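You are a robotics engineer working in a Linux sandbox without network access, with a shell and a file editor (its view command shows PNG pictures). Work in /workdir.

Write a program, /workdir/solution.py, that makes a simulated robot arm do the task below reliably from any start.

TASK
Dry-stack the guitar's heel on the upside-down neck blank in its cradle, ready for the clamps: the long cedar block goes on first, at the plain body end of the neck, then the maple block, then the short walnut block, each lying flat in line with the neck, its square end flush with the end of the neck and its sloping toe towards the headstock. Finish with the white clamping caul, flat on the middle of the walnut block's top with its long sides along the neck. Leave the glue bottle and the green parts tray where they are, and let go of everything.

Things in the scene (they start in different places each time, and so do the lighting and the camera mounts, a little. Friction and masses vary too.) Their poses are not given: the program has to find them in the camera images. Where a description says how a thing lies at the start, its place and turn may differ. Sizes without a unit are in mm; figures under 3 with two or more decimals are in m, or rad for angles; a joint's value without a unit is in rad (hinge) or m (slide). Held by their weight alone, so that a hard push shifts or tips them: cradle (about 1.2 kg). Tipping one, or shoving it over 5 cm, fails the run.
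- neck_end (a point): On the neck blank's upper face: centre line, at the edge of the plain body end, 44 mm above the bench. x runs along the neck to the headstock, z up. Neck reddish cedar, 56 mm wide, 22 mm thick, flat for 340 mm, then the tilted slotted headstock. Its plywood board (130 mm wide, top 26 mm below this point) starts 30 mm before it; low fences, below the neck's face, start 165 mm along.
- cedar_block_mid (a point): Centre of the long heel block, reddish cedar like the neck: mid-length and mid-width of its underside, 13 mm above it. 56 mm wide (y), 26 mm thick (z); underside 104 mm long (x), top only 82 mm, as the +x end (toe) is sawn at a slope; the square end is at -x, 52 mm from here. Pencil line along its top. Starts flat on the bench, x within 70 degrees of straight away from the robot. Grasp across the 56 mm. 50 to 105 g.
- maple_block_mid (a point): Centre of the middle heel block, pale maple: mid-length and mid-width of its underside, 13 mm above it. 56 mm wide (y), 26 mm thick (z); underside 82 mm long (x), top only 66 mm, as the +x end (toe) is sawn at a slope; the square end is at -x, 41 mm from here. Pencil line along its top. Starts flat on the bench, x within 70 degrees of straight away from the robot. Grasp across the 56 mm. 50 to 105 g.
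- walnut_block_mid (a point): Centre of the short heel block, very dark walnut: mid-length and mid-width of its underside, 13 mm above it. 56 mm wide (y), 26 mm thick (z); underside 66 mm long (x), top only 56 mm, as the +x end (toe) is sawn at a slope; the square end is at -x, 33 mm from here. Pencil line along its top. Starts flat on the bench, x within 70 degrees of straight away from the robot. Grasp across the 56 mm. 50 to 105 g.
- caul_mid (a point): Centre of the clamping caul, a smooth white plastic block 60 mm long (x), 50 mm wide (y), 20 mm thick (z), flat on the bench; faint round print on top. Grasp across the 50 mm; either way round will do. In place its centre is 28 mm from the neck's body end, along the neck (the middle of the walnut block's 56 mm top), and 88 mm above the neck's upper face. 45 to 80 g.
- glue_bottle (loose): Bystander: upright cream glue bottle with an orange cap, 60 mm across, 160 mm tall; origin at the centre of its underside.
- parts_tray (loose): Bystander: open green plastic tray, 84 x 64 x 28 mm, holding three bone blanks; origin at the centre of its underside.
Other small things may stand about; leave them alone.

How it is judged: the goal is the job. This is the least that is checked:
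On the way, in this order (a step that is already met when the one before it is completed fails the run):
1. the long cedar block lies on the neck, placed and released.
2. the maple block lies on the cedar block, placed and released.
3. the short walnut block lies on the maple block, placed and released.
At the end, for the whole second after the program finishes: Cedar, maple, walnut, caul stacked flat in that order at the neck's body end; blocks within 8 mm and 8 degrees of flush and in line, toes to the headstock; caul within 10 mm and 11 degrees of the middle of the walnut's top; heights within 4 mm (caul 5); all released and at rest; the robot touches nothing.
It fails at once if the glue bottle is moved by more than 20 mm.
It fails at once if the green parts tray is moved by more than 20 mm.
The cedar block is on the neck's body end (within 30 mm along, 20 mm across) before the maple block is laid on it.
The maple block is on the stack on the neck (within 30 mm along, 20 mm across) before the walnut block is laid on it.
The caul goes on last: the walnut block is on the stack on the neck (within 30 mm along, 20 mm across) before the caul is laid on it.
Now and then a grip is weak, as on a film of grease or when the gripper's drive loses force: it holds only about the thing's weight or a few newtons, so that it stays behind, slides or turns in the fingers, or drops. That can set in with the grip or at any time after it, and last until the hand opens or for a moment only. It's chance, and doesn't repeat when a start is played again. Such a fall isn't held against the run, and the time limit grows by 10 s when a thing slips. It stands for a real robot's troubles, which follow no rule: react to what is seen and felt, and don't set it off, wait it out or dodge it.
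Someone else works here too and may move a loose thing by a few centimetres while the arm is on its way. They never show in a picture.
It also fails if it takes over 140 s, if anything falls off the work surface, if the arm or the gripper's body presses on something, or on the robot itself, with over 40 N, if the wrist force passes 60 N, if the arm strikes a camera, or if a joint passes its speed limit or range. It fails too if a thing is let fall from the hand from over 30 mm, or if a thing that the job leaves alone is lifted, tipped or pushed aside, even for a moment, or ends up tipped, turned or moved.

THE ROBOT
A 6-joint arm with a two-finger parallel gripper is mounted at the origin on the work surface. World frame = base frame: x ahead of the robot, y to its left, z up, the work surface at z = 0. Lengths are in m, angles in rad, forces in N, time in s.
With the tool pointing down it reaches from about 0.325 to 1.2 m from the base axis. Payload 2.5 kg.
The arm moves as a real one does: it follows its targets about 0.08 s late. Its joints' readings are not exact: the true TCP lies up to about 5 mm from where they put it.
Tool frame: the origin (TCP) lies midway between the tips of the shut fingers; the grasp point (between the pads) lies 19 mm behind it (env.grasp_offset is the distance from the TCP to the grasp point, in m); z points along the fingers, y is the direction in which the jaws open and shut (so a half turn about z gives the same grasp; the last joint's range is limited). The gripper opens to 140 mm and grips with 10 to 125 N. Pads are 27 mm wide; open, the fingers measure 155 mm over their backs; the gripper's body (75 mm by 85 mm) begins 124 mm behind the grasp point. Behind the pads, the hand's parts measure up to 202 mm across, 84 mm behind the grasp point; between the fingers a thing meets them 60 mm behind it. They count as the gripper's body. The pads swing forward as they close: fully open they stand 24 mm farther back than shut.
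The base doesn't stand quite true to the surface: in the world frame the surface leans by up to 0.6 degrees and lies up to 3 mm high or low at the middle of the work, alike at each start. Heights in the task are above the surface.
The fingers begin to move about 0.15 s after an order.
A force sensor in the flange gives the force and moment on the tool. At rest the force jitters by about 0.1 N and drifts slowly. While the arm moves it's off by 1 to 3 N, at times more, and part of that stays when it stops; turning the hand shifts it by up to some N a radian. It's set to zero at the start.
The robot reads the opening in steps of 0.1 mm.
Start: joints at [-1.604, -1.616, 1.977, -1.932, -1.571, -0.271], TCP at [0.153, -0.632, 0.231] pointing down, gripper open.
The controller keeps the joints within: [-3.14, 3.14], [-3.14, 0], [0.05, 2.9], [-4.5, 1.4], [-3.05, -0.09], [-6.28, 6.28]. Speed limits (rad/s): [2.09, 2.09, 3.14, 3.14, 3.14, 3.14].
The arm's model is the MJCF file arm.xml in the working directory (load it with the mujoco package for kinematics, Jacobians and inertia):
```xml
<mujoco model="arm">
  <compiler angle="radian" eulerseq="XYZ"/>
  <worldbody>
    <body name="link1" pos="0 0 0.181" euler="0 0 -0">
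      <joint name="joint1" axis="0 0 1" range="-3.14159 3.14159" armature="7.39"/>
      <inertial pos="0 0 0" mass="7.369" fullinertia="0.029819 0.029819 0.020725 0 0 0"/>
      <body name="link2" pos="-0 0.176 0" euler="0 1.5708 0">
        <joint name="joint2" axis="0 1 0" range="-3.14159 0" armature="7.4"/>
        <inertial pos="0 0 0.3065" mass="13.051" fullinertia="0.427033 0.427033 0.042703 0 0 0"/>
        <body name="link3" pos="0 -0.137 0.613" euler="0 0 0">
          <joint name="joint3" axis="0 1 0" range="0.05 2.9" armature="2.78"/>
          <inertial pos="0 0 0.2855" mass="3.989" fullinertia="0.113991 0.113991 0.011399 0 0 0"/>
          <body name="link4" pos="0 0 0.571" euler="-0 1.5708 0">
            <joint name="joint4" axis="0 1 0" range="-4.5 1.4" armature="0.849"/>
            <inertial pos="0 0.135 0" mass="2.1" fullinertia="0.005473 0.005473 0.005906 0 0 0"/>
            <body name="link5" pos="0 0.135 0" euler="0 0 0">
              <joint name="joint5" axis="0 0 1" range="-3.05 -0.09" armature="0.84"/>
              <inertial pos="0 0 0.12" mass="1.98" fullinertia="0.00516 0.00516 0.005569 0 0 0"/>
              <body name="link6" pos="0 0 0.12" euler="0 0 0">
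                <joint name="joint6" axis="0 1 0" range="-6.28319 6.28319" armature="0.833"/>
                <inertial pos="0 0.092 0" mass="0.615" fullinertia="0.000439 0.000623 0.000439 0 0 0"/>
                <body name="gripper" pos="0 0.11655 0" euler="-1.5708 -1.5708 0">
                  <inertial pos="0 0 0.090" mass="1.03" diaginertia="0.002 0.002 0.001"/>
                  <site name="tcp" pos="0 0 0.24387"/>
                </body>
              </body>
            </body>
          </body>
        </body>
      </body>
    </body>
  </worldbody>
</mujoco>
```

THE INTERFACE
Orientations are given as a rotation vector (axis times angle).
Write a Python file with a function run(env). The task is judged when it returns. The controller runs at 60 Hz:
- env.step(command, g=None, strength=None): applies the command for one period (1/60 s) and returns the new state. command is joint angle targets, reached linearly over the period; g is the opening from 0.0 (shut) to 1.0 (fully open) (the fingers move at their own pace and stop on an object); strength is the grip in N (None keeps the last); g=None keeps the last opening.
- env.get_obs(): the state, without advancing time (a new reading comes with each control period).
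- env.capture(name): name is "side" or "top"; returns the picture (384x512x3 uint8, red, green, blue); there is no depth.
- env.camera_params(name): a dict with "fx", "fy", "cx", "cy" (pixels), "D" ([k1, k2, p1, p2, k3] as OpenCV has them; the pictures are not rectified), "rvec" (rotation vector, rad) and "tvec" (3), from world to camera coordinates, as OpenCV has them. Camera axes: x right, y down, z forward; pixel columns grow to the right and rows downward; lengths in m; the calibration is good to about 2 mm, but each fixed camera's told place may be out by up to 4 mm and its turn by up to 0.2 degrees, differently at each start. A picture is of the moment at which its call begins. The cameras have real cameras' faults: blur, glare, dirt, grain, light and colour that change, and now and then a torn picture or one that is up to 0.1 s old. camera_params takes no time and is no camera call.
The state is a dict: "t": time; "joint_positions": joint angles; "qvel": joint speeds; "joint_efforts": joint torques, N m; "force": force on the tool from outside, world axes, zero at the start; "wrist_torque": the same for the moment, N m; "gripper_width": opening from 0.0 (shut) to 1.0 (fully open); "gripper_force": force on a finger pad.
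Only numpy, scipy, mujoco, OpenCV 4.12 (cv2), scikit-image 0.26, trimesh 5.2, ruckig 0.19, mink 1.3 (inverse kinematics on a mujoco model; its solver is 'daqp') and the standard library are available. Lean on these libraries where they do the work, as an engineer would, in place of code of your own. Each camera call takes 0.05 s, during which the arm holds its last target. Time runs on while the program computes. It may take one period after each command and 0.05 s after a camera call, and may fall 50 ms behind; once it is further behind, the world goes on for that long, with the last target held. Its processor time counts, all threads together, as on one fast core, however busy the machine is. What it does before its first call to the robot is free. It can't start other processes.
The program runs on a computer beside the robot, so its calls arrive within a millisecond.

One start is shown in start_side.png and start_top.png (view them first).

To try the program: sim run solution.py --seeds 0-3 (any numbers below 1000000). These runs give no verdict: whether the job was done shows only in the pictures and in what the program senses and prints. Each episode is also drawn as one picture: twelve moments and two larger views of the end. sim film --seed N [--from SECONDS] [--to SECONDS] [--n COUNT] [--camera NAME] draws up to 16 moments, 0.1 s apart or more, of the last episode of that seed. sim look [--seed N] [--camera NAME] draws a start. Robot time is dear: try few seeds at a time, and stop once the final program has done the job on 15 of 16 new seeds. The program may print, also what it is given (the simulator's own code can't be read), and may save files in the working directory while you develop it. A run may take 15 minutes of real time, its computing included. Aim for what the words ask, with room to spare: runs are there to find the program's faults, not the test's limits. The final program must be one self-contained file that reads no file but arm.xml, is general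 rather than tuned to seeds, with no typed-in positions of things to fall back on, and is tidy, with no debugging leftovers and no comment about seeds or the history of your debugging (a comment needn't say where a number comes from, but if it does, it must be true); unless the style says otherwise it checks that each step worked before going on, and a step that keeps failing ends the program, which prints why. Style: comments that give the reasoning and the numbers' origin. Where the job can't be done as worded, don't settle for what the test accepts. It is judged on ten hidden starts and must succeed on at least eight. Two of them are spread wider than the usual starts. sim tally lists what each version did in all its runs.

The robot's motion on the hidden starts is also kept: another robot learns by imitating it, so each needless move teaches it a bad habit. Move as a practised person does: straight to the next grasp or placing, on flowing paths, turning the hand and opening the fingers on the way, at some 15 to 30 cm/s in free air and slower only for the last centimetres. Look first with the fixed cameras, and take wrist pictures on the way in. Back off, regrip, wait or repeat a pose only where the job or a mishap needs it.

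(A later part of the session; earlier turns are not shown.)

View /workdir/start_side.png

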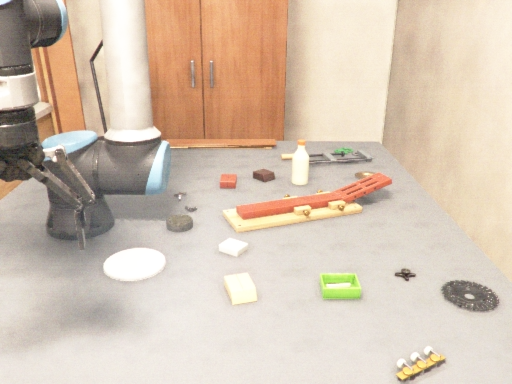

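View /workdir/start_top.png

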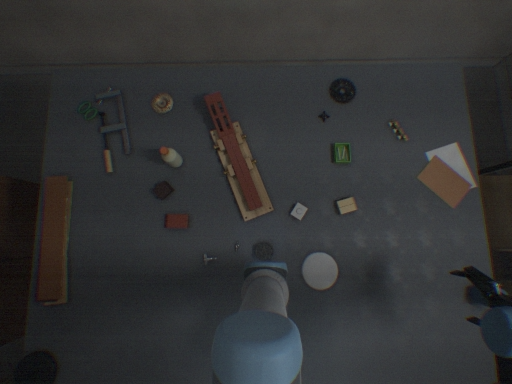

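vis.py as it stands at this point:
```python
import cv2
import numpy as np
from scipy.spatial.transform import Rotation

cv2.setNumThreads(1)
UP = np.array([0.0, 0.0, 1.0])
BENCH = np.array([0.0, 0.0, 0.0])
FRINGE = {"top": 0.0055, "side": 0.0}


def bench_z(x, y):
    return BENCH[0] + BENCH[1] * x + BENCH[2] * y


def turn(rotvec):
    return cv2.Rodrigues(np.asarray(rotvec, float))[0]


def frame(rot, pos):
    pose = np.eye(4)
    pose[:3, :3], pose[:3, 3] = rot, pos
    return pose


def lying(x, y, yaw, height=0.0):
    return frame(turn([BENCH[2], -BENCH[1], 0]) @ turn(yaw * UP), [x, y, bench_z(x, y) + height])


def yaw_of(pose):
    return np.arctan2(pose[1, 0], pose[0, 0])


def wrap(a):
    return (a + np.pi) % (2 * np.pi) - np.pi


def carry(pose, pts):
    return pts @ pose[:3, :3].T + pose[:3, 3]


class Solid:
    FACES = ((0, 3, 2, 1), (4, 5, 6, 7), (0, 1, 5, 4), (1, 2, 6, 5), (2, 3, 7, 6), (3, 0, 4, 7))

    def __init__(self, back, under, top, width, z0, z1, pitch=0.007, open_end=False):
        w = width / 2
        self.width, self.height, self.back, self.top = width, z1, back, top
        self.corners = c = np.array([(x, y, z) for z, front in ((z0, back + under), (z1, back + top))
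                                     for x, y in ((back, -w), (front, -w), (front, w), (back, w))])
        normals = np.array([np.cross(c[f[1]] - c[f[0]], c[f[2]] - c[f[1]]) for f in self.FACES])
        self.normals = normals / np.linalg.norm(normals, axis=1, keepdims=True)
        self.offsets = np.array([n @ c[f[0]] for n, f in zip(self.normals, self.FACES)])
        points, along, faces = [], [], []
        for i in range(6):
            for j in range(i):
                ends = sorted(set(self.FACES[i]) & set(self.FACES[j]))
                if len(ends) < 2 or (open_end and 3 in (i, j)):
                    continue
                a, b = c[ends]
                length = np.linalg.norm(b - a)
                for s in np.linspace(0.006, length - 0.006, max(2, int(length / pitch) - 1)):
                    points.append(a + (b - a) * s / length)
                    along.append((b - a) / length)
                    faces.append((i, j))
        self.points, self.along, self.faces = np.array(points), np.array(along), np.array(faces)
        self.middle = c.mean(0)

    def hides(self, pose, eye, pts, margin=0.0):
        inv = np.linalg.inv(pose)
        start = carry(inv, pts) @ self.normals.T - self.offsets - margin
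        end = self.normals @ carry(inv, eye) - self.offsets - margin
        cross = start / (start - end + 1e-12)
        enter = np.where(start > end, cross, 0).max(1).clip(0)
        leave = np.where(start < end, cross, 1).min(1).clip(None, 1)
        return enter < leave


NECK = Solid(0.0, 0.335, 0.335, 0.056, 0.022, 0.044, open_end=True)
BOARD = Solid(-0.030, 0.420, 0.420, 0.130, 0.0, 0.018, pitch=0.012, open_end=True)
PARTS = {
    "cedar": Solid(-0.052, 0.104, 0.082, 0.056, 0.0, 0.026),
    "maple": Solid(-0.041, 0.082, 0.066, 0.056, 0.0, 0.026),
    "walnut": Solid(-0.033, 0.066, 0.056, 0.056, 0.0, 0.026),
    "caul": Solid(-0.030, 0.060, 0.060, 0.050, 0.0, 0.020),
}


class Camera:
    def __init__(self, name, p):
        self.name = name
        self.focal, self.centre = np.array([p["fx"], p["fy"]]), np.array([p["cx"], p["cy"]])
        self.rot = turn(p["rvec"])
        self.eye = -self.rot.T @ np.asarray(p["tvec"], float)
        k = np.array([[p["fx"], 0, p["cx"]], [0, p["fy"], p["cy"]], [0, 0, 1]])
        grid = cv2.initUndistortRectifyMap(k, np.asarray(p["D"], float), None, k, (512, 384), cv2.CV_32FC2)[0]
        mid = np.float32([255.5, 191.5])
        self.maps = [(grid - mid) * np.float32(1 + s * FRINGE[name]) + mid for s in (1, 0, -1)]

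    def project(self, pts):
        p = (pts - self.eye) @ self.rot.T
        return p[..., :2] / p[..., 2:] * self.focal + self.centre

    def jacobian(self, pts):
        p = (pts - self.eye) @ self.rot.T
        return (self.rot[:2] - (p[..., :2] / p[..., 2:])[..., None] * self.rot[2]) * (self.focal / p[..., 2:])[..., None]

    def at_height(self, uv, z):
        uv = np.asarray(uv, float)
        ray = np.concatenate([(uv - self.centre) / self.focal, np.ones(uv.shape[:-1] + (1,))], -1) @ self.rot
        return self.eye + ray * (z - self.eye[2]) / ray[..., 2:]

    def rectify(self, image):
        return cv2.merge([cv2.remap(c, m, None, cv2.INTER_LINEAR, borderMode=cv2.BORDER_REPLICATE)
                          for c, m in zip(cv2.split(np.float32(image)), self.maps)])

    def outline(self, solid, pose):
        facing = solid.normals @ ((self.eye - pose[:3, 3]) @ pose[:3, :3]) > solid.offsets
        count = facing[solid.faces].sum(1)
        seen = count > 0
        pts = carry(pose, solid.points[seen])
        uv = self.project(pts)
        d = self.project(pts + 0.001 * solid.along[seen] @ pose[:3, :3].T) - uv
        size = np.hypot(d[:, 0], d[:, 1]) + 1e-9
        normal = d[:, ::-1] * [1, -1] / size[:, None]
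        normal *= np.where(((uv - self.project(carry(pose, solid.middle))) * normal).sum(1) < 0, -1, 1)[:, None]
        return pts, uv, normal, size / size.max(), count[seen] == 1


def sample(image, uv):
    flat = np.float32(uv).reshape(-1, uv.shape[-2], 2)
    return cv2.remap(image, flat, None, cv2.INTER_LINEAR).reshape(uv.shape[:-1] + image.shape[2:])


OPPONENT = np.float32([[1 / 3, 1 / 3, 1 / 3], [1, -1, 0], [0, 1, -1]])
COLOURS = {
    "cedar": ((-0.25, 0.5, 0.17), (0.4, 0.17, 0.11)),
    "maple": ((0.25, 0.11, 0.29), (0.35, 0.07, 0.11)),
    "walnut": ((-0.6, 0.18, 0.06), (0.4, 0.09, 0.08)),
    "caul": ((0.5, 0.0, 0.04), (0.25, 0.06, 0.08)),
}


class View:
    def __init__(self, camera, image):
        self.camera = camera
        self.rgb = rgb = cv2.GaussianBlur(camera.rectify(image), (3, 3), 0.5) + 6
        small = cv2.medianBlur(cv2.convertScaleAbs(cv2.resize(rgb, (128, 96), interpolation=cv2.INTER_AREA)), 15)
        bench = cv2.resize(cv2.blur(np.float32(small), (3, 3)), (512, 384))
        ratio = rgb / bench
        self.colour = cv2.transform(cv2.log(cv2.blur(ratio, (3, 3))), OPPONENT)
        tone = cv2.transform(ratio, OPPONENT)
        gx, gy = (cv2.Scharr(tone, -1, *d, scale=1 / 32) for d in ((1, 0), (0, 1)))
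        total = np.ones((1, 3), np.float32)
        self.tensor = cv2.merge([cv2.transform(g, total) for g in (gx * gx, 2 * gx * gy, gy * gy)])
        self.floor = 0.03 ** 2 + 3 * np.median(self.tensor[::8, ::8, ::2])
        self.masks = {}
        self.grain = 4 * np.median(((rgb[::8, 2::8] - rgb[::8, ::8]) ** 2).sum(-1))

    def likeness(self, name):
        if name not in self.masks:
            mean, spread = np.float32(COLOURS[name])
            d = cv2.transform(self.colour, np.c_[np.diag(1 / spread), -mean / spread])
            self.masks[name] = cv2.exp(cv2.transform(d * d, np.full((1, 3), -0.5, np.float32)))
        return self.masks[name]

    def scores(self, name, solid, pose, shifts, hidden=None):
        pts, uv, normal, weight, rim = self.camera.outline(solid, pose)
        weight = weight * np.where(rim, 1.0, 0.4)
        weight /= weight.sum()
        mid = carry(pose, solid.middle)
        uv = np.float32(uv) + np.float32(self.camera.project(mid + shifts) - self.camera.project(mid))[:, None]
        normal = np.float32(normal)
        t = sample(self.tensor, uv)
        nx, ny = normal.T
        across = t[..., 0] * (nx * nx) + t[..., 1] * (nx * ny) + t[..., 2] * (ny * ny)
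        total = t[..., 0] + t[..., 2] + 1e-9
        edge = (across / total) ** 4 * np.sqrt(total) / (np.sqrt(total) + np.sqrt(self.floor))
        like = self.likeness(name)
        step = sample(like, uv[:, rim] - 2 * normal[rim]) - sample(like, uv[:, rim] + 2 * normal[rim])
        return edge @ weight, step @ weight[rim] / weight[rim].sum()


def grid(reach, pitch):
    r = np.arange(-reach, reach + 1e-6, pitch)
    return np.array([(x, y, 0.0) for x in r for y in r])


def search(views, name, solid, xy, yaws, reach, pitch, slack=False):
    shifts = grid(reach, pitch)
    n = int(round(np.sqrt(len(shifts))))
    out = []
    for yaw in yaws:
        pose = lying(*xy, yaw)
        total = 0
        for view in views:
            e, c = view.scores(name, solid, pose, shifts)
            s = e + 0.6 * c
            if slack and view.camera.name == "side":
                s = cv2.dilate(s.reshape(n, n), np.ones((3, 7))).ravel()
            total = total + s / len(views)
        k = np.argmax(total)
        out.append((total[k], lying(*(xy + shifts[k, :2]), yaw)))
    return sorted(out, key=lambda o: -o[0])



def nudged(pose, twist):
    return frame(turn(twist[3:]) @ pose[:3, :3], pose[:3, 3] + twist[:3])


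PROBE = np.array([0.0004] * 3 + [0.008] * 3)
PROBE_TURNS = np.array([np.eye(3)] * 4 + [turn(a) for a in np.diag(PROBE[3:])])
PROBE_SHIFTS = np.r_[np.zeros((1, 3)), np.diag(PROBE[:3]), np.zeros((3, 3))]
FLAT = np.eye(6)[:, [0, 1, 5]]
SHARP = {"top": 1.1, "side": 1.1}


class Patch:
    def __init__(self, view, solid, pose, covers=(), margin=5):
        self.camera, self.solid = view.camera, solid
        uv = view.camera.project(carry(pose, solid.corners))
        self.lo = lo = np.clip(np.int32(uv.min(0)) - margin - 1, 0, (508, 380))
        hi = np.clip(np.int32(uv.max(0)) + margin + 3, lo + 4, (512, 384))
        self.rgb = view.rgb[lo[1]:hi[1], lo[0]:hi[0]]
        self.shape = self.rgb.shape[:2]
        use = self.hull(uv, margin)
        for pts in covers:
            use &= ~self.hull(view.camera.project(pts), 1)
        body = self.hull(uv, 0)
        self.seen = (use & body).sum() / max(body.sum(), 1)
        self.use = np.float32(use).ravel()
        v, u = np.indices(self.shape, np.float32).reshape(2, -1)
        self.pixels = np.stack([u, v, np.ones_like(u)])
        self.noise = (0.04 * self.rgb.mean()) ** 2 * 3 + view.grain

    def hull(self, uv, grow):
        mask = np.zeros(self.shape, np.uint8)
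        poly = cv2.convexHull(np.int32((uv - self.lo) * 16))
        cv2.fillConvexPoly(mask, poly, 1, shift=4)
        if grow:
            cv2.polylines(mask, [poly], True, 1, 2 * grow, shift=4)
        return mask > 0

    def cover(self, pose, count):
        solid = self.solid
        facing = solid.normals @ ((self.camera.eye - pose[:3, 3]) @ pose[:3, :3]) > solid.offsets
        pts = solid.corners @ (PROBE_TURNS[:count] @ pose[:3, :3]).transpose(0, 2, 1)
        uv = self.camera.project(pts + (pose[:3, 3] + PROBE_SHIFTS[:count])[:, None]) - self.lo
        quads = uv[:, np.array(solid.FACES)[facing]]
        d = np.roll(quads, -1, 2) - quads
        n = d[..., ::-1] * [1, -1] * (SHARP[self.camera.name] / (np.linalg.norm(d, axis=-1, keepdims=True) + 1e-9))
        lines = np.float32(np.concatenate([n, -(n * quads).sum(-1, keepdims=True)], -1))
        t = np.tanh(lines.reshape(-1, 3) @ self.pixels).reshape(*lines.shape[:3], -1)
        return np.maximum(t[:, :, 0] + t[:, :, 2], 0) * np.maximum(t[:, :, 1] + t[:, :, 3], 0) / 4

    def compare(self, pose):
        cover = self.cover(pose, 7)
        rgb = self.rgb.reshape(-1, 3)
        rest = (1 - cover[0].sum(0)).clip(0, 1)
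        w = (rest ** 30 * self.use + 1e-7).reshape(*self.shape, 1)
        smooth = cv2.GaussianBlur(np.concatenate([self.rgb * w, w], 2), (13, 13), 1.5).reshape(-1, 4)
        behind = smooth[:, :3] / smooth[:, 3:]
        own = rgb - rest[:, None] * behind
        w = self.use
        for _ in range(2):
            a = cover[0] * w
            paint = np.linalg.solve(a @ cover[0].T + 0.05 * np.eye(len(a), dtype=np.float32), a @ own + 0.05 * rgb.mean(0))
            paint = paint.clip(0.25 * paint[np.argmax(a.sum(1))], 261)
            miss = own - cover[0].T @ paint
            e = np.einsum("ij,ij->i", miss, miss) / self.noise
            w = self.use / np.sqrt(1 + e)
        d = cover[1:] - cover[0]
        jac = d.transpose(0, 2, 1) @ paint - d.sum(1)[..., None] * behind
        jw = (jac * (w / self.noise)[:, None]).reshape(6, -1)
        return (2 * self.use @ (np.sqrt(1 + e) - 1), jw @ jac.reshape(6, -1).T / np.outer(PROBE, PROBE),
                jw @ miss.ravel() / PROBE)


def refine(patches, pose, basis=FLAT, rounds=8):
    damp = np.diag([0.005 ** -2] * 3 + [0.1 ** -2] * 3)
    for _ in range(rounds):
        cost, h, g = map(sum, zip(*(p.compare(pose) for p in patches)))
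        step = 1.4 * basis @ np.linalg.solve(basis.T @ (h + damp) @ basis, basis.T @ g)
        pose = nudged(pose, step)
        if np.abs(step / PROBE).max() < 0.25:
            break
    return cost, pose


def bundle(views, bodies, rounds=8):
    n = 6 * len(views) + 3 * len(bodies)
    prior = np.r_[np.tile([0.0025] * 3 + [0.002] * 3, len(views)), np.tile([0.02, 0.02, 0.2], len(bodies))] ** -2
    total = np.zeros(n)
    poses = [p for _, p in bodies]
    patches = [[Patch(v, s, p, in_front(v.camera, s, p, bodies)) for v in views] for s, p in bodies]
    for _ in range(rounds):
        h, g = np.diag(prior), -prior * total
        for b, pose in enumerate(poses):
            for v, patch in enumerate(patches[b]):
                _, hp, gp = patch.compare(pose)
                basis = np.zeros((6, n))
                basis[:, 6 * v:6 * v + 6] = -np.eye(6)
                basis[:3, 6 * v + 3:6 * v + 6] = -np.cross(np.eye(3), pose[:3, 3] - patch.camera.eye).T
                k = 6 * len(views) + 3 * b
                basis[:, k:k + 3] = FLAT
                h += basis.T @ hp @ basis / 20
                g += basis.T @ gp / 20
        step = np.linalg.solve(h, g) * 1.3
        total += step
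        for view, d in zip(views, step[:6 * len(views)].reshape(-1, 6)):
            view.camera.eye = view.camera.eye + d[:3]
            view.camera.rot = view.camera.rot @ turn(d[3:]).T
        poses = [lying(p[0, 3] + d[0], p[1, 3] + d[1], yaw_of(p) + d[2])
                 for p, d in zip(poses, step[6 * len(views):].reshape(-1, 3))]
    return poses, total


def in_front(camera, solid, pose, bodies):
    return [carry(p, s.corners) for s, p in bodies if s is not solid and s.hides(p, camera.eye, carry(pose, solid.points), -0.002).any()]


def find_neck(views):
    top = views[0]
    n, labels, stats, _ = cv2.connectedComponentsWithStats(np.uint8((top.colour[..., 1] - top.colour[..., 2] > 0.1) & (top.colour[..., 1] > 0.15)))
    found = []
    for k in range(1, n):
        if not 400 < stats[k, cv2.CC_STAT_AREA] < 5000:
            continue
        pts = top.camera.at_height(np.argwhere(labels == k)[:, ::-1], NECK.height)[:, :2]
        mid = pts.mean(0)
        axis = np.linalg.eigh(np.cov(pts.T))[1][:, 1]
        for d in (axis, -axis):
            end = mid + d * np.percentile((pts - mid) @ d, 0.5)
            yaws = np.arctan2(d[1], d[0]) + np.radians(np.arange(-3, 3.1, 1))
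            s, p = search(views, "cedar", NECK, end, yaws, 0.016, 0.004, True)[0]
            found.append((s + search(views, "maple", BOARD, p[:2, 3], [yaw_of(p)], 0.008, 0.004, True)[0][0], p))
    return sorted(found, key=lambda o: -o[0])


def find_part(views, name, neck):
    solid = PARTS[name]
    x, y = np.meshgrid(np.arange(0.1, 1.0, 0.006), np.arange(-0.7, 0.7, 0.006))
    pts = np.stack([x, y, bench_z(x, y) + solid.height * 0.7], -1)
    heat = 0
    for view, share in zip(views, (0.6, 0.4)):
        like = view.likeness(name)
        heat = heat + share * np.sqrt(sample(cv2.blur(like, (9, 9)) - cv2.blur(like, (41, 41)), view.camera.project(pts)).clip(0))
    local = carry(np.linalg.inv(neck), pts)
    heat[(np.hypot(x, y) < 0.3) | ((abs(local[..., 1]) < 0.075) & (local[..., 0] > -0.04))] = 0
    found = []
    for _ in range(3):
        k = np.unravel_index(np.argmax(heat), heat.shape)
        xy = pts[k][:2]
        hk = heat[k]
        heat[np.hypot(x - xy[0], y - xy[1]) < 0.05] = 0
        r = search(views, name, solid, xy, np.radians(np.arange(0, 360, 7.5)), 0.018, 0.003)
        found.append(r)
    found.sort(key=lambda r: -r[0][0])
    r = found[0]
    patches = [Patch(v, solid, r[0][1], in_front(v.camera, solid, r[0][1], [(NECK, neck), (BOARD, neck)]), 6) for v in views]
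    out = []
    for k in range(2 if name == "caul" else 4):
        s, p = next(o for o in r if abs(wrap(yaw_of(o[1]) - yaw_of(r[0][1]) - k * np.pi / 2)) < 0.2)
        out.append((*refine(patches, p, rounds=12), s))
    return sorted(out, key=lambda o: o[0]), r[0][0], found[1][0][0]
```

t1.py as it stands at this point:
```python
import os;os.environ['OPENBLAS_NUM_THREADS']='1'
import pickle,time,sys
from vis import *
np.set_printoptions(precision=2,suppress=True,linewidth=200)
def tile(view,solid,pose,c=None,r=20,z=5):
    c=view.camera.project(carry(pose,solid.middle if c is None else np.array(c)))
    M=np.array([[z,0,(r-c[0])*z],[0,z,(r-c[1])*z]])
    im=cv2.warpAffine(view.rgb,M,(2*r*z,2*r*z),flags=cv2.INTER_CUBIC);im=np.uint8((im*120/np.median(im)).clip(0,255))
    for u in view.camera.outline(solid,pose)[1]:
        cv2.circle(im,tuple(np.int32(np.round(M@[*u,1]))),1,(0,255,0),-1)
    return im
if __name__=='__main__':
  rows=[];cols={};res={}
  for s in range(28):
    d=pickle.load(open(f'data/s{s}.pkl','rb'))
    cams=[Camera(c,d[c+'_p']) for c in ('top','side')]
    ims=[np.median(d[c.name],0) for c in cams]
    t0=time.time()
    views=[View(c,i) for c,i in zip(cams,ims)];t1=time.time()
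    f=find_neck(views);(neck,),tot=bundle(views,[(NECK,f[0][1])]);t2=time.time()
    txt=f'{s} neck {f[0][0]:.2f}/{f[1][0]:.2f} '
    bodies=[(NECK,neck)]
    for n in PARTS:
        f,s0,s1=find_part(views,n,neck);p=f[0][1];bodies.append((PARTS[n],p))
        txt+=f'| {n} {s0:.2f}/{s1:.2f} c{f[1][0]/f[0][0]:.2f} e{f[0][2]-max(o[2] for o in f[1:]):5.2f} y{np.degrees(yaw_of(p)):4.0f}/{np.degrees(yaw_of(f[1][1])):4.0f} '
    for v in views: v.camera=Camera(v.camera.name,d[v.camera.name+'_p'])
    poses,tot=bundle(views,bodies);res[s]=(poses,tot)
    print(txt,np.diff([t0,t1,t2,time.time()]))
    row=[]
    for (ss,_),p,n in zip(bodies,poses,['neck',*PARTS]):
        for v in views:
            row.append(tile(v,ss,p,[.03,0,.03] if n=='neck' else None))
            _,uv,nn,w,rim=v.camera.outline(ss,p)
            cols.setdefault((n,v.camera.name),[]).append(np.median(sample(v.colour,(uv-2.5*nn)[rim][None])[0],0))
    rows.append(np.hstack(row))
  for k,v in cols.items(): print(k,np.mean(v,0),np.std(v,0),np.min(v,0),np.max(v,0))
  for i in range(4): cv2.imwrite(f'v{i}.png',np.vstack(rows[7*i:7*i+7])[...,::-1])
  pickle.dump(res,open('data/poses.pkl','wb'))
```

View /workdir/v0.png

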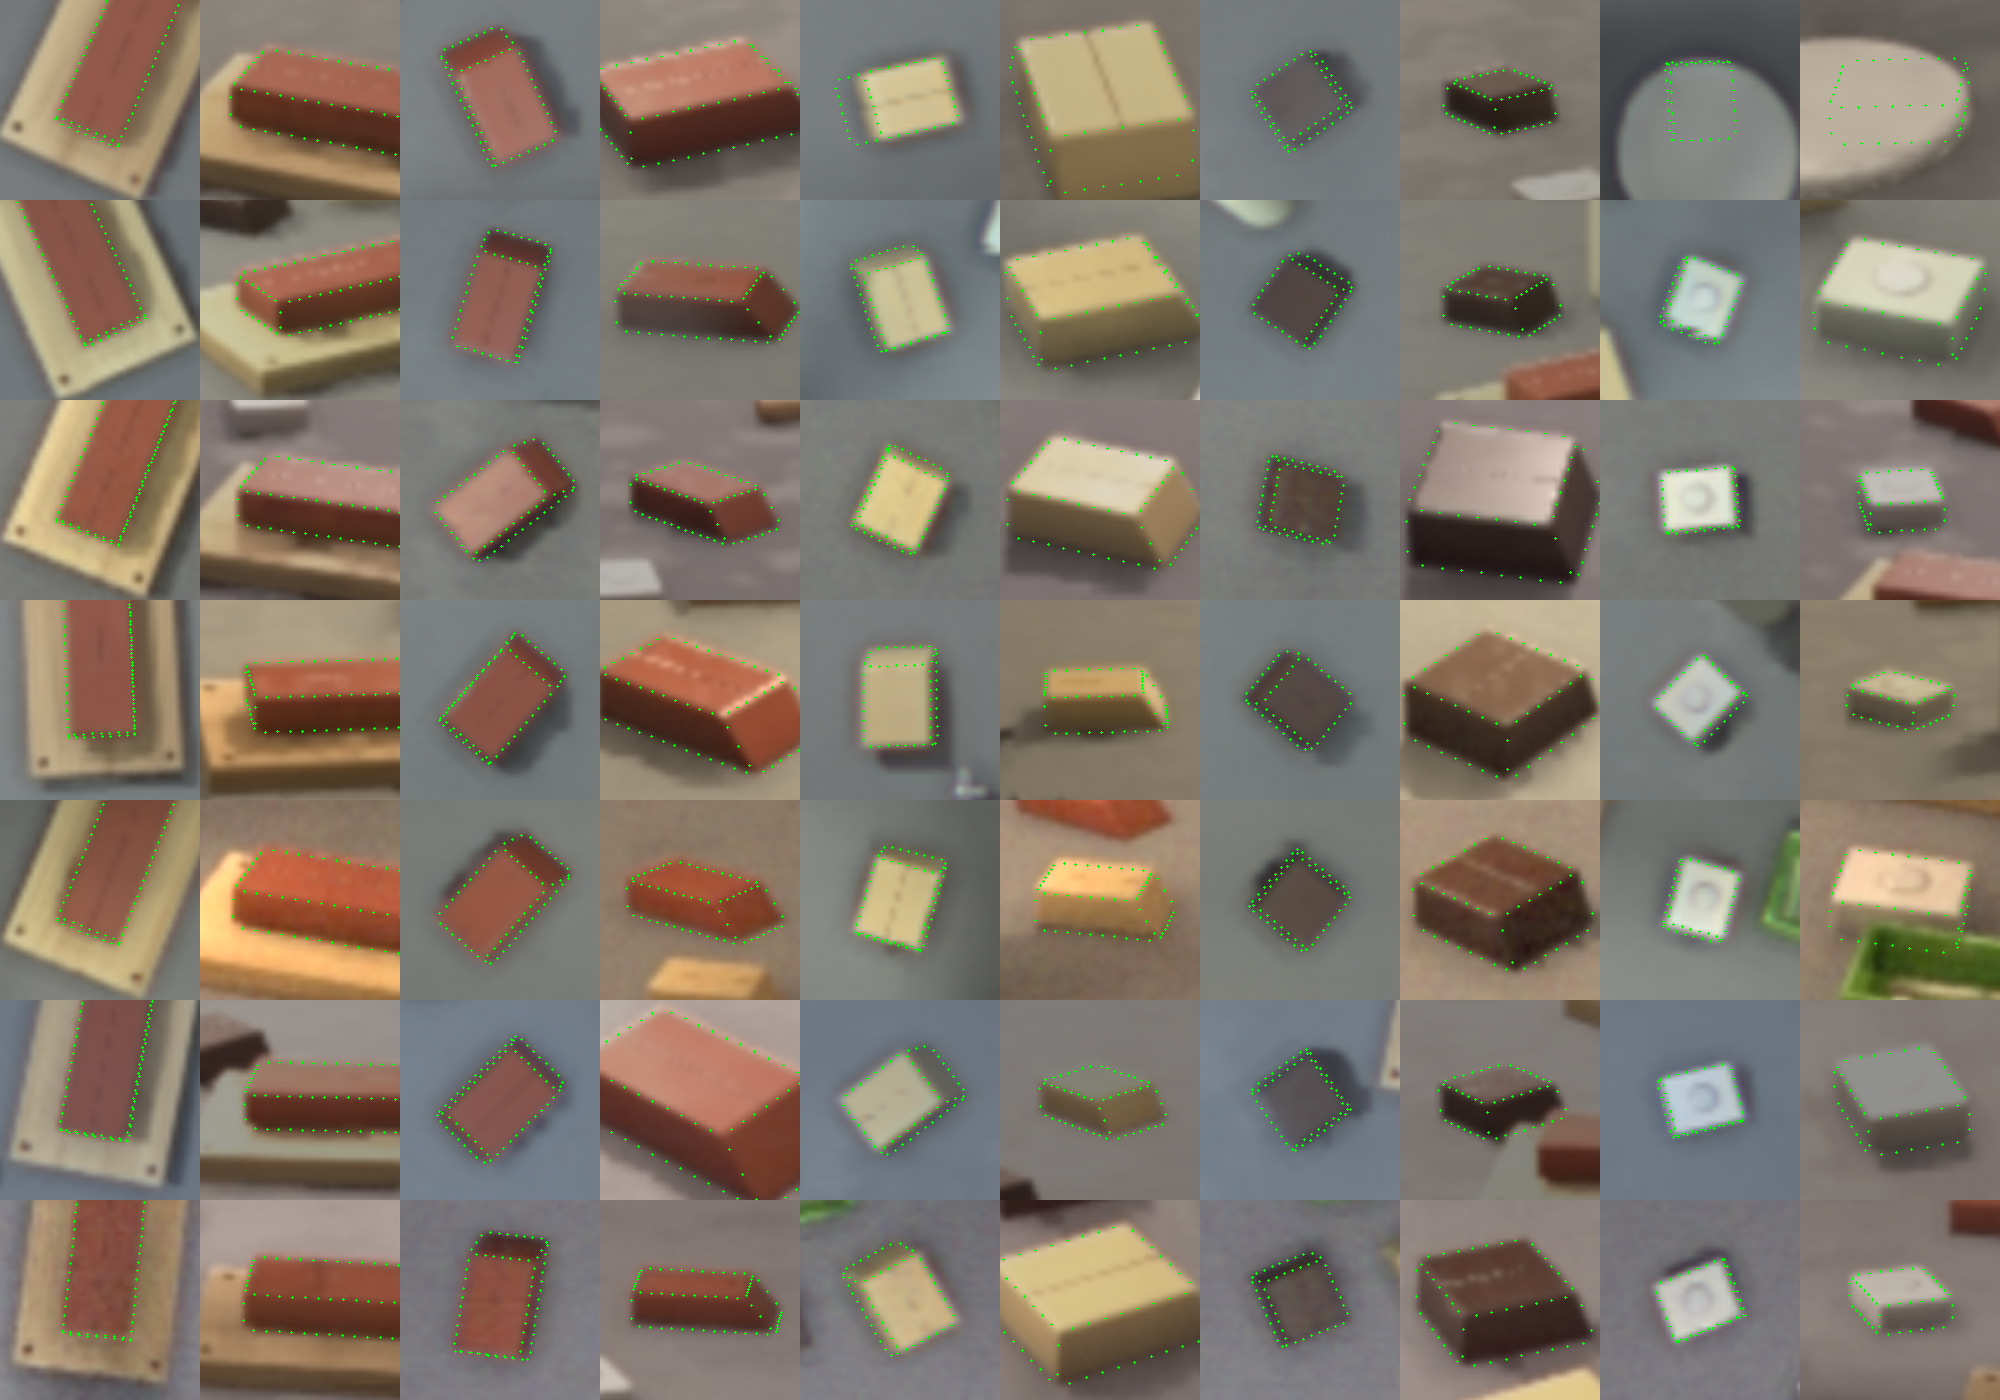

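```bash
cd /workdir; cat > t2.py <<'E'
from t1 import *
import vis
res=pickle.load(open('data/poses.pkl','rb'))
for ci,c in enumerate(('top','side')):
 for pre in (0,0.5,0.7):
  for gam in (1,2.2):
   out=[]
   for sh in (0.8,0.95,1.1,1.3,1.6):
    vis.SHARP[c]=sh;tot=[]
    for s in (1,3,5,7,10,12,14,16):
        d=pickle.load(open(f'data/s{s}.pkl','rb'))
        im=np.median(d[c],0);m=np.median(im);im=np.minimum((im/m)**gam*40,255) if gam>1 else im
        if pre: im=cv2.GaussianBlur(im,(0,0),pre)
        v=View(Camera(c,d[c+'_p']),im);dd=res[s][1][6*ci:6*ci+6];v.camera.eye+=dd[:3];v.camera.rot=v.camera.rot@turn(dd[3:]).T
        for so,p in zip(PARTS.values(),res[s][0][1:]):
            tot.append(np.log(refine([Patch(v,so,p)],p,rounds=4)[0]))
    out.append(np.exp(np.mean(tot)))
   print(c,pre,gam,np.array(out))
E
python t2.py
```

```text
top 0 1 [501.18 436.54 403.31 386.41 390.43]
top 0 2.2 [1188.08 1034.22  949.33  903.58  907.28]
top 0.5 1 [428.71 379.88 361.7  362.42 385.77]
top 0.5 2.2 [1069.18  937.16  882.2   877.04  926.66]
top 0.7 1 [360.82 335.08 337.38 359.2  399.62]
top 0.7 2.2 [934.35 849.27 844.49 894.6  989.95]
side 0 1 [644.61 601.64 590.42 600.59 637.33]
side 0 2.2 [1339.72 1216.26 1162.53 1155.24 1194.16]
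side 0.5 1 [568.26 553.85 567.8  604.47 665.75]
side 0.5 2.2 [1216.65 1150.21 1144.71 1189.36 1282.58]
side 0.7 1 [516.89 538.81 579.95 640.05 719.13]
side 0.7 2.2 [1133.13 1134.95 1193.48 1292.07 1424.83]
```

```bash
cd /workdir; python - <<'E'
s=open('vis.py').read()
s=s.replace('{"top": 1.1, "side": 1.1}','{"top": 1.3, "side": 1.1}')
a=s.index('def find_part')
s=s[:a]+'''def spots(view, name, pts):
    """How much each point looks like the middle of a block-sized patch of the material."""
    like = cv2.blur(view.likeness(name), (5, 5))
    ring = [(np.cos(a), np.sin(a), 0) for a in np.arange(6) * np.pi / 3]
    inner, outer = (np.mean([sample(like, view.camera.project(pts + r * np.array(d))) for d in ring], 0)
                    for r in (0.015, 0.07))
    return np.sqrt((inner - outer).clip(0))


def find_part(views, name, neck, taken):
    solid = PARTS[name]
    x, y = np.meshgrid(np.arange(0.1, 1.0, 0.008), np.arange(-0.7, 0.7, 0.008))
    pts = np.stack([x, y, bench_z(x, y) + solid.height], -1)
    heat = sum(spots(view, name, pts) for view in views)
    local = carry(np.linalg.inv(neck), pts)
    heat[(np.hypot(x, y) < 0.3) | ((abs(local[..., 1]) < 0.085) & (local[..., 0] > -0.05))] = 0
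    for p in taken:
        heat[np.hypot(x - p[0, 3], y - p[1, 3]) < 0.055] = 0
    found = []
    for _ in range(4):
        xy = pts[np.unravel_index(np.argmax(heat), heat.shape)][:2]
        heat[np.hypot(x - xy[0], y - xy[1]) < 0.05] = 0
        found.append((*search(views, name, solid, xy, np.radians(np.arange(-90, 90, 15)), 0.016, 0.004)[0], _))
    found.sort(key=lambda r: -r[0])
    rough = found[0][1]
    patches = [Patch(v, solid, rough, in_front(v.camera, solid, rough, [(NECK, neck), (BOARD, neck)]), 6) for v in views]
    out = []
    for k in range(2 if name == "caul" else 4):
        s, p = search(views, name, solid, rough[:2, 3], yaw_of(rough) + k * np.pi / 2 + np.radians([-7, 0, 7]), 0.015, 0.003)[0]
        cost, p = refine(patches, p, rounds=6)
        prior = 0 if name == "caul" else np.interp(abs(np.degrees(yaw_of(p))), [90, 125], [0, 0.25])
        out.append((np.log(cost) - 1.5 * s + prior, p, s))
    return sorted(out, key=lambda o: o[0]), found[0][0], found[1][0], found[0][2]


def find_bottle(views):
    x, y = np.meshgrid(np.arange(0.15, 1.1, 0.004), np.arange(-0.7, 0.7, 0.004))
    pts = np.stack([x, y, bench_z(x, y) + 0.154], -1)
    heat = 1
    for view in views:
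        c = view.colour
        orange = c[..., 1] + c[..., 2]
        heat = heat * sample(orange - cv2.blur(orange, (15, 15)), view.camera.project(pts)).clip(0)
    c = sample(cv2.blur(views[1].colour, (9, 15)), views[1].camera.project(pts - 0.09 * UP))
    heat *= (c[..., 2] - c[..., 1]).clip(0.01, 0.1)
    k = np.unravel_index(np.argmax(heat), heat.shape)
    return pts[k][:2], heat[k], heat[np.hypot(x - x[k], y - y[k]) > 0.05].max()
'''
open('vis.py','w').write(s)
s=open('t1.py').read()
s=s.replace("f,s0,s1=find_part(views,n,neck)","f,s0,s1,rk=find_part(views,n,neck,[b[1] for b in bodies[1:]])").replace("c{f[1][0]/f[0][0]:.2f} e{f[0][2]-max(o[2] for o in f[1:]):5.2f}","r{rk} m{f[1][0]-f[0][0]:.2f}")
s=s.replace("    print(txt,","    b=find_bottle(views);near=min(poses[1:],key=lambda p:np.linalg.norm(p[:2,3]-b[0]))\n    print(txt,b[0],round(b[1]/b[2],1),(carry(np.linalg.inv(near),np.r_[b[0],0])[:2]*1000).round(),").replace("np.diff([t0,t1,t2,time.time()])","round(time.time()-t0,1)").replace("  for k,v in cols.items(): print","  for k,v in []: print")
s+='''  T=np.array([r[1][:12] for r in res.values()])*1000;print(T.mean(0),T.std(0))
  A=[];Z=[]
  for s in res:
    d=pickle.load(open(f'data/s{s}.pkl','rb'))
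    c0=[Camera(c,d[c+'_p']) for c in ('top','side')];c1=[Camera(c,d[c+'_p']) for c in ('top','side')]
    for c,dd in zip(c1,res[s][1][:12].reshape(2,6)): c.eye+=dd[:3];c.rot=c.rot@turn(dd[3:]).T
    for p in res[s][0]:
        P=p[:3,3];dz=np.linalg.lstsq(np.vstack([c.jacobian(P) for c in c0]),np.hstack([b.project(P)-a.project(P) for a,b in zip(c0,c1)]))[0][2]
        A.append([1,P[0]-.5,P[1]]);Z.append(P[2]+dz)
  print(np.linalg.lstsq(np.array(A),np.array(Z))[0]*1000,np.std(Z))
'''
open('t1.py','w').write(s)
E
python t1.py
```

```text
0 neck 1.81/1.26 | cedar 0.85/0.45 r0 m1.49 y  23/-158 | maple 1.06/0.48 r0 m0.26 y -78/ 102 | walnut 0.81/0.28 r0 m0.15 y  37/ -53 | caul 0.82/0.47 r2 m0.74 y  23/ 113  [0.67 0.35] 46.7 [  78. -134.] 1.2
1 neck 1.89/1.20 | cedar 1.04/0.70 r0 m1.42 y -17/ 161 | maple 1.07/0.46 r0 m0.65 y  15/-164 | walnut 1.09/0.37 r0 m0.26 y -34/  56 | caul 0.93/0.47 r0 m0.93 y -23/  69  [0.67 0.37] 100.4 [62. 80.] 1.0
2 neck 1.75/1.15 | cedar 0.72/0.44 r1 m1.33 y -49/ 129 | maple 0.98/0.55 r0 m1.02 y -25/ 156 | walnut 0.89/0.62 r0 m0.37 y -13/  76 | caul 0.94/0.46 r0 m1.26 y -83/   9  [0.7 0.4] 8.6 [93. 78.] 1.0
3 neck 1.66/1.18 | cedar 1.02/0.49 r0 m1.07 y -40/ 138 | maple 1.04/0.46 r0 m0.77 y   3/  95 | walnut 1.00/0.47 r0 m1.09 y  51/ -39 | caul 0.95/0.44 r0 m1.09 y -42/  50  [0.69 0.34] 11.0 [105.  24.] 0.9
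4 neck 1.84/1.15 | cedar 1.01/0.66 r0 m0.89 y -39/ 136 | maple 0.93/0.52 r0 m0.64 y -14/ 166 | walnut 0.92/0.22 r0 m0.50 y -40/  51 | caul 0.93/0.40 r0 m0.88 y -15/  81  [0.68 0.38] 13.2 [113. 125.] 1.4
5 neck 1.81/1.29 | cedar 1.00/0.52 r0 m1.27 y -47/ 133 | maple 0.80/0.46 r0 m0.55 y -52/ 128 | walnut 0.85/0.48 r0 m0.44 y  35/ 124 | caul 0.91/0.40 r2 m1.27 y -78/  15  [0.7  0.32] 86.0 [194.  78.] 0.9
6 neck 1.62/1.07 | cedar 0.95/0.68 r0 m1.02 y  -6/ 174 | maple 0.94/0.54 r0 m0.71 y  29/-150 | walnut 0.82/0.32 r0 m0.65 y  22/ 111 | caul 0.91/0.39 r0 m0.93 y -67/  24  [0.67 0.38] 11.1 [194.  35.] 1.0
7 neck 1.77/1.20 | cedar 1.14/0.84 r0 m1.24 y  59/-122 | maple 1.11/0.46 r0 m1.17 y -26/ 152 | walnut 0.91/0.55 r0 m0.68 y   7/  97 | caul 1.00/0.43 r0 m1.35 y  72/ 168  [0.68 0.36] 27.0 [ 69. -90.] 1.1
8 neck 1.90/1.25 | cedar 1.01/0.53 r0 m1.30 y -24/ 156 | maple 0.96/0.65 r0 m0.60 y -53/ 127 | walnut 1.09/0.40 r0 m0.71 y -16/  73 | caul 0.84/0.38 r0 m1.00 y  59/ 146  [0.7  0.37] 10.4 [ 43. 286.] 1.1
9 neck 1.61/1.16 | cedar 0.81/0.44 r0 m1.44 y  72/-108 | maple 0.66/0.42 r0 m0.53 y -54/ 125 | walnut 0.62/0.43 r2 m0.41 y  35/ -54 | caul 0.80/0.33 r0 m1.15 y -92/   2  [0.7  0.37] 12.8 [192. 133.] 1.1
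10 neck 1.85/1.24 | cedar 0.87/0.40 r0 m1.27 y  70/-110 | maple 0.98/0.54 r0 m0.57 y -32/ 148 | walnut 0.80/0.32 r0 m0.72 y  86/  -3 | caul 0.99/0.40 r0 m1.05 y  12/ 104  [0.65 0.42] 21.1 [156. -73.] 1.0
11 neck 1.45/0.99 | cedar 0.60/0.34 r0 m0.32 y -72/ 108 | maple 0.91/0.42 r0 m0.51 y  -9/ 171 | walnut 0.79/0.41 r0 m0.48 y  60/ 148 | caul 0.81/0.29 r0 m1.37 y  55/ 139  [0.68 0.41] 28.0 [131.  47.] 1.1
12 neck 2.02/1.27 | cedar 1.04/0.52 r0 m0.67 y -60/ 119 | maple 1.12/0.87 r0 m0.63 y  20/-159 | walnut 1.08/0.78 r0 m0.31 y   3/  97 | caul 1.05/0.40 r0 m1.36 y -81/   8  [0.71 0.42] 32.3 [196. -72.] 1.1
13 neck 1.61/1.11 | cedar 0.75/0.47 r1 m0.80 y -81/  98 | maple 0.96/0.52 r0 m1.33 y  20/-159 | walnut 0.73/0.33 r0 m0.78 y  -5/  82 | caul 0.98/0.44 r0 m1.10 y -15/  78  [0.69 0.37] 39.3 [132. 134.] 0.9
14 neck 1.75/1.14 | cedar 0.96/0.80 r0 m1.35 y  24/-155 | maple 0.93/0.50 r0 m0.84 y -55/ 126 | walnut 0.90/0.55 r0 m0.35 y -25/  64 | caul 0.93/0.36 r0 m0.72 y  21/ 110  [0.65 0.33] 4.6 [ 90. -83.] 1.2
15 neck 1.77/1.05 | cedar 1.06/0.71 r0 m0.92 y  -5/ 174 | maple 1.07/0.55 r0 m0.81 y  62/-118 | walnut 0.79/0.41 r0 m0.54 y  81/ -11 | caul 1.05/0.41 r0 m0.93 y -91/   5  [0.69 0.35] 67.8 [ 52. 248.] 1.1
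16 neck 1.97/1.17 | cedar 0.95/0.50 r0 m1.95 y  29/-153 | maple 1.09/0.48 r0 m0.61 y  35/-145 | walnut 1.09/0.50 r0 m0.42 y  77/-103 | caul 1.07/0.40 r0 m1.45 y -94/  -3  [0.67 0.38] 21.6 [209.  10.] 1.2
17 neck 1.75/1.20 | cedar 0.90/0.45 r0 m1.34 y  24/-159 | maple 0.93/0.39 r0 m0.74 y  18/-162 | walnut 0.94/0.46 r0 m0.53 y -57/  33 | caul 0.88/0.49 r0 m1.06 y   7/  97  [0.63 0.34] 34.9 [167.  86.] 1.7
18 neck 1.58/1.14 | cedar 0.90/0.44 r0 m1.57 y  -4/ 176 | maple 0.78/0.58 r2 m0.85 y  21/-157 | walnut 0.89/0.34 r0 m0.65 y -97/  83 | caul 0.80/0.42 r0 m0.70 y -30/  60  [0.72 0.39] 38.9 [211.  20.] 1.2
19 neck 2.04/1.29 | cedar 1.04/0.53 r0 m0.75 y -19/ 160 | maple 1.02/0.58 r0 m0.63 y  -2/ 178 | walnut 0.88/0.47 r0 m0.36 y   4/  94 | caul 0.96/0.41 r0 m0.82 y  -6/  82  [0.69 0.37] 70.4 [119. 178.] 1.1
20 neck 1.92/1.30 | cedar 0.88/0.43 r0 m1.13 y  67/-112 | maple 1.06/0.49 r0 m0.37 y -55/ 124 | walnut 1.02/0.70 r0 m0.38 y  33/ 122 | caul 1.01/0.45 r0 m1.00 y -31/  63  [0.66 0.33] 15.5 [  97. -256.] 1.0
21 neck 1.69/1.10 | cedar 1.00/0.39 r0 m0.68 y -79/ 100 | maple 0.99/0.43 r0 m1.51 y  36/-142 | walnut 0.98/0.44 r0 m0.27 y  26/ 116 | caul 0.99/0.42 r0 m1.12 y -91/  -5  [0.71 0.32] 33.2 [-81. 224.] 0.9
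22 neck 1.66/1.11 | cedar 1.02/0.87 r0 m1.06 y  54/-127 | maple 1.05/0.50 r0 m0.41 y -73/ 107 | walnut 0.99/0.33 r0 m0.73 y  63/ -26 | caul 0.94/0.40 r0 m0.81 y  53/ 142  [0.69 0.36] 23.7 [   5. -207.] 0.8
23 neck 1.86/1.19 | cedar 1.01/0.56 r0 m1.06 y -52/ 127 | maple 0.94/0.46 r0 m0.61 y -26/  64 | walnut 0.89/0.44 r0 m0.77 y -29/  61 | caul 1.02/0.41 r0 m0.88 y -36/  59  [0.71 0.39] 24.4 [ 96. 102.] 1.1
24 neck 1.83/1.23 | cedar 0.88/0.52 r1 m0.80 y -62/ 118 | maple 1.00/0.54 r0 m0.66 y -33/ 148 | walnut 0.81/0.29 r0 m0.34 y  10/ 100 | caul 1.01/0.48 r0 m0.88 y  50/ 140  [0.64 0.34] 41.1 [  4. 185.] 0.9
25 neck 1.68/1.13 | cedar 1.01/0.63 r0 m1.16 y  35/-147 | maple 1.06/0.49 r0 m0.87 y  65/-115 | walnut 0.85/0.46 r0 m0.34 y  15/ 104 | caul 0.88/0.43 r0 m0.72 y -77/  14  [0.64 0.33] 39.6 [200. 154.] 1.0
26 neck 1.73/1.26 | cedar 0.84/0.52 r0 m0.54 y -67/ 113 | maple 0.87/0.53 r1 m0.63 y  -8/  88 | walnut 0.92/0.40 r0 m0.31 y -61/  29 | caul 0.86/0.33 r0 m1.05 y  56/ 139  [0.67 0.4 ] 28.4 [ 132. -112.] 1.2
27 neck 1.80/1.19 | cedar 0.93/0.52 r0 m0.75 y -65/ 115 | maple 1.11/0.65 r0 m0.32 y -38/ 140 | walnut 0.92/0.34 r0 m0.50 y  -1/  89 | caul 0.99/0.41 r0 m1.01 y -40/  55  [0.65 0.33] 19.6 [-73. 196.] 1.0
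[-0.12 -1.73 -0.12 -1.22  0.14  0.41  0.12  1.85  1.51 -1.27  0.66 -0.62] [0.94 0.93 1.33 0.92 0.7  0.98 0.93 1.06 1.52 1.44 1.88 1.06]
[-1.74 -0.57  2.3 ] 0.0032297072038785326
```

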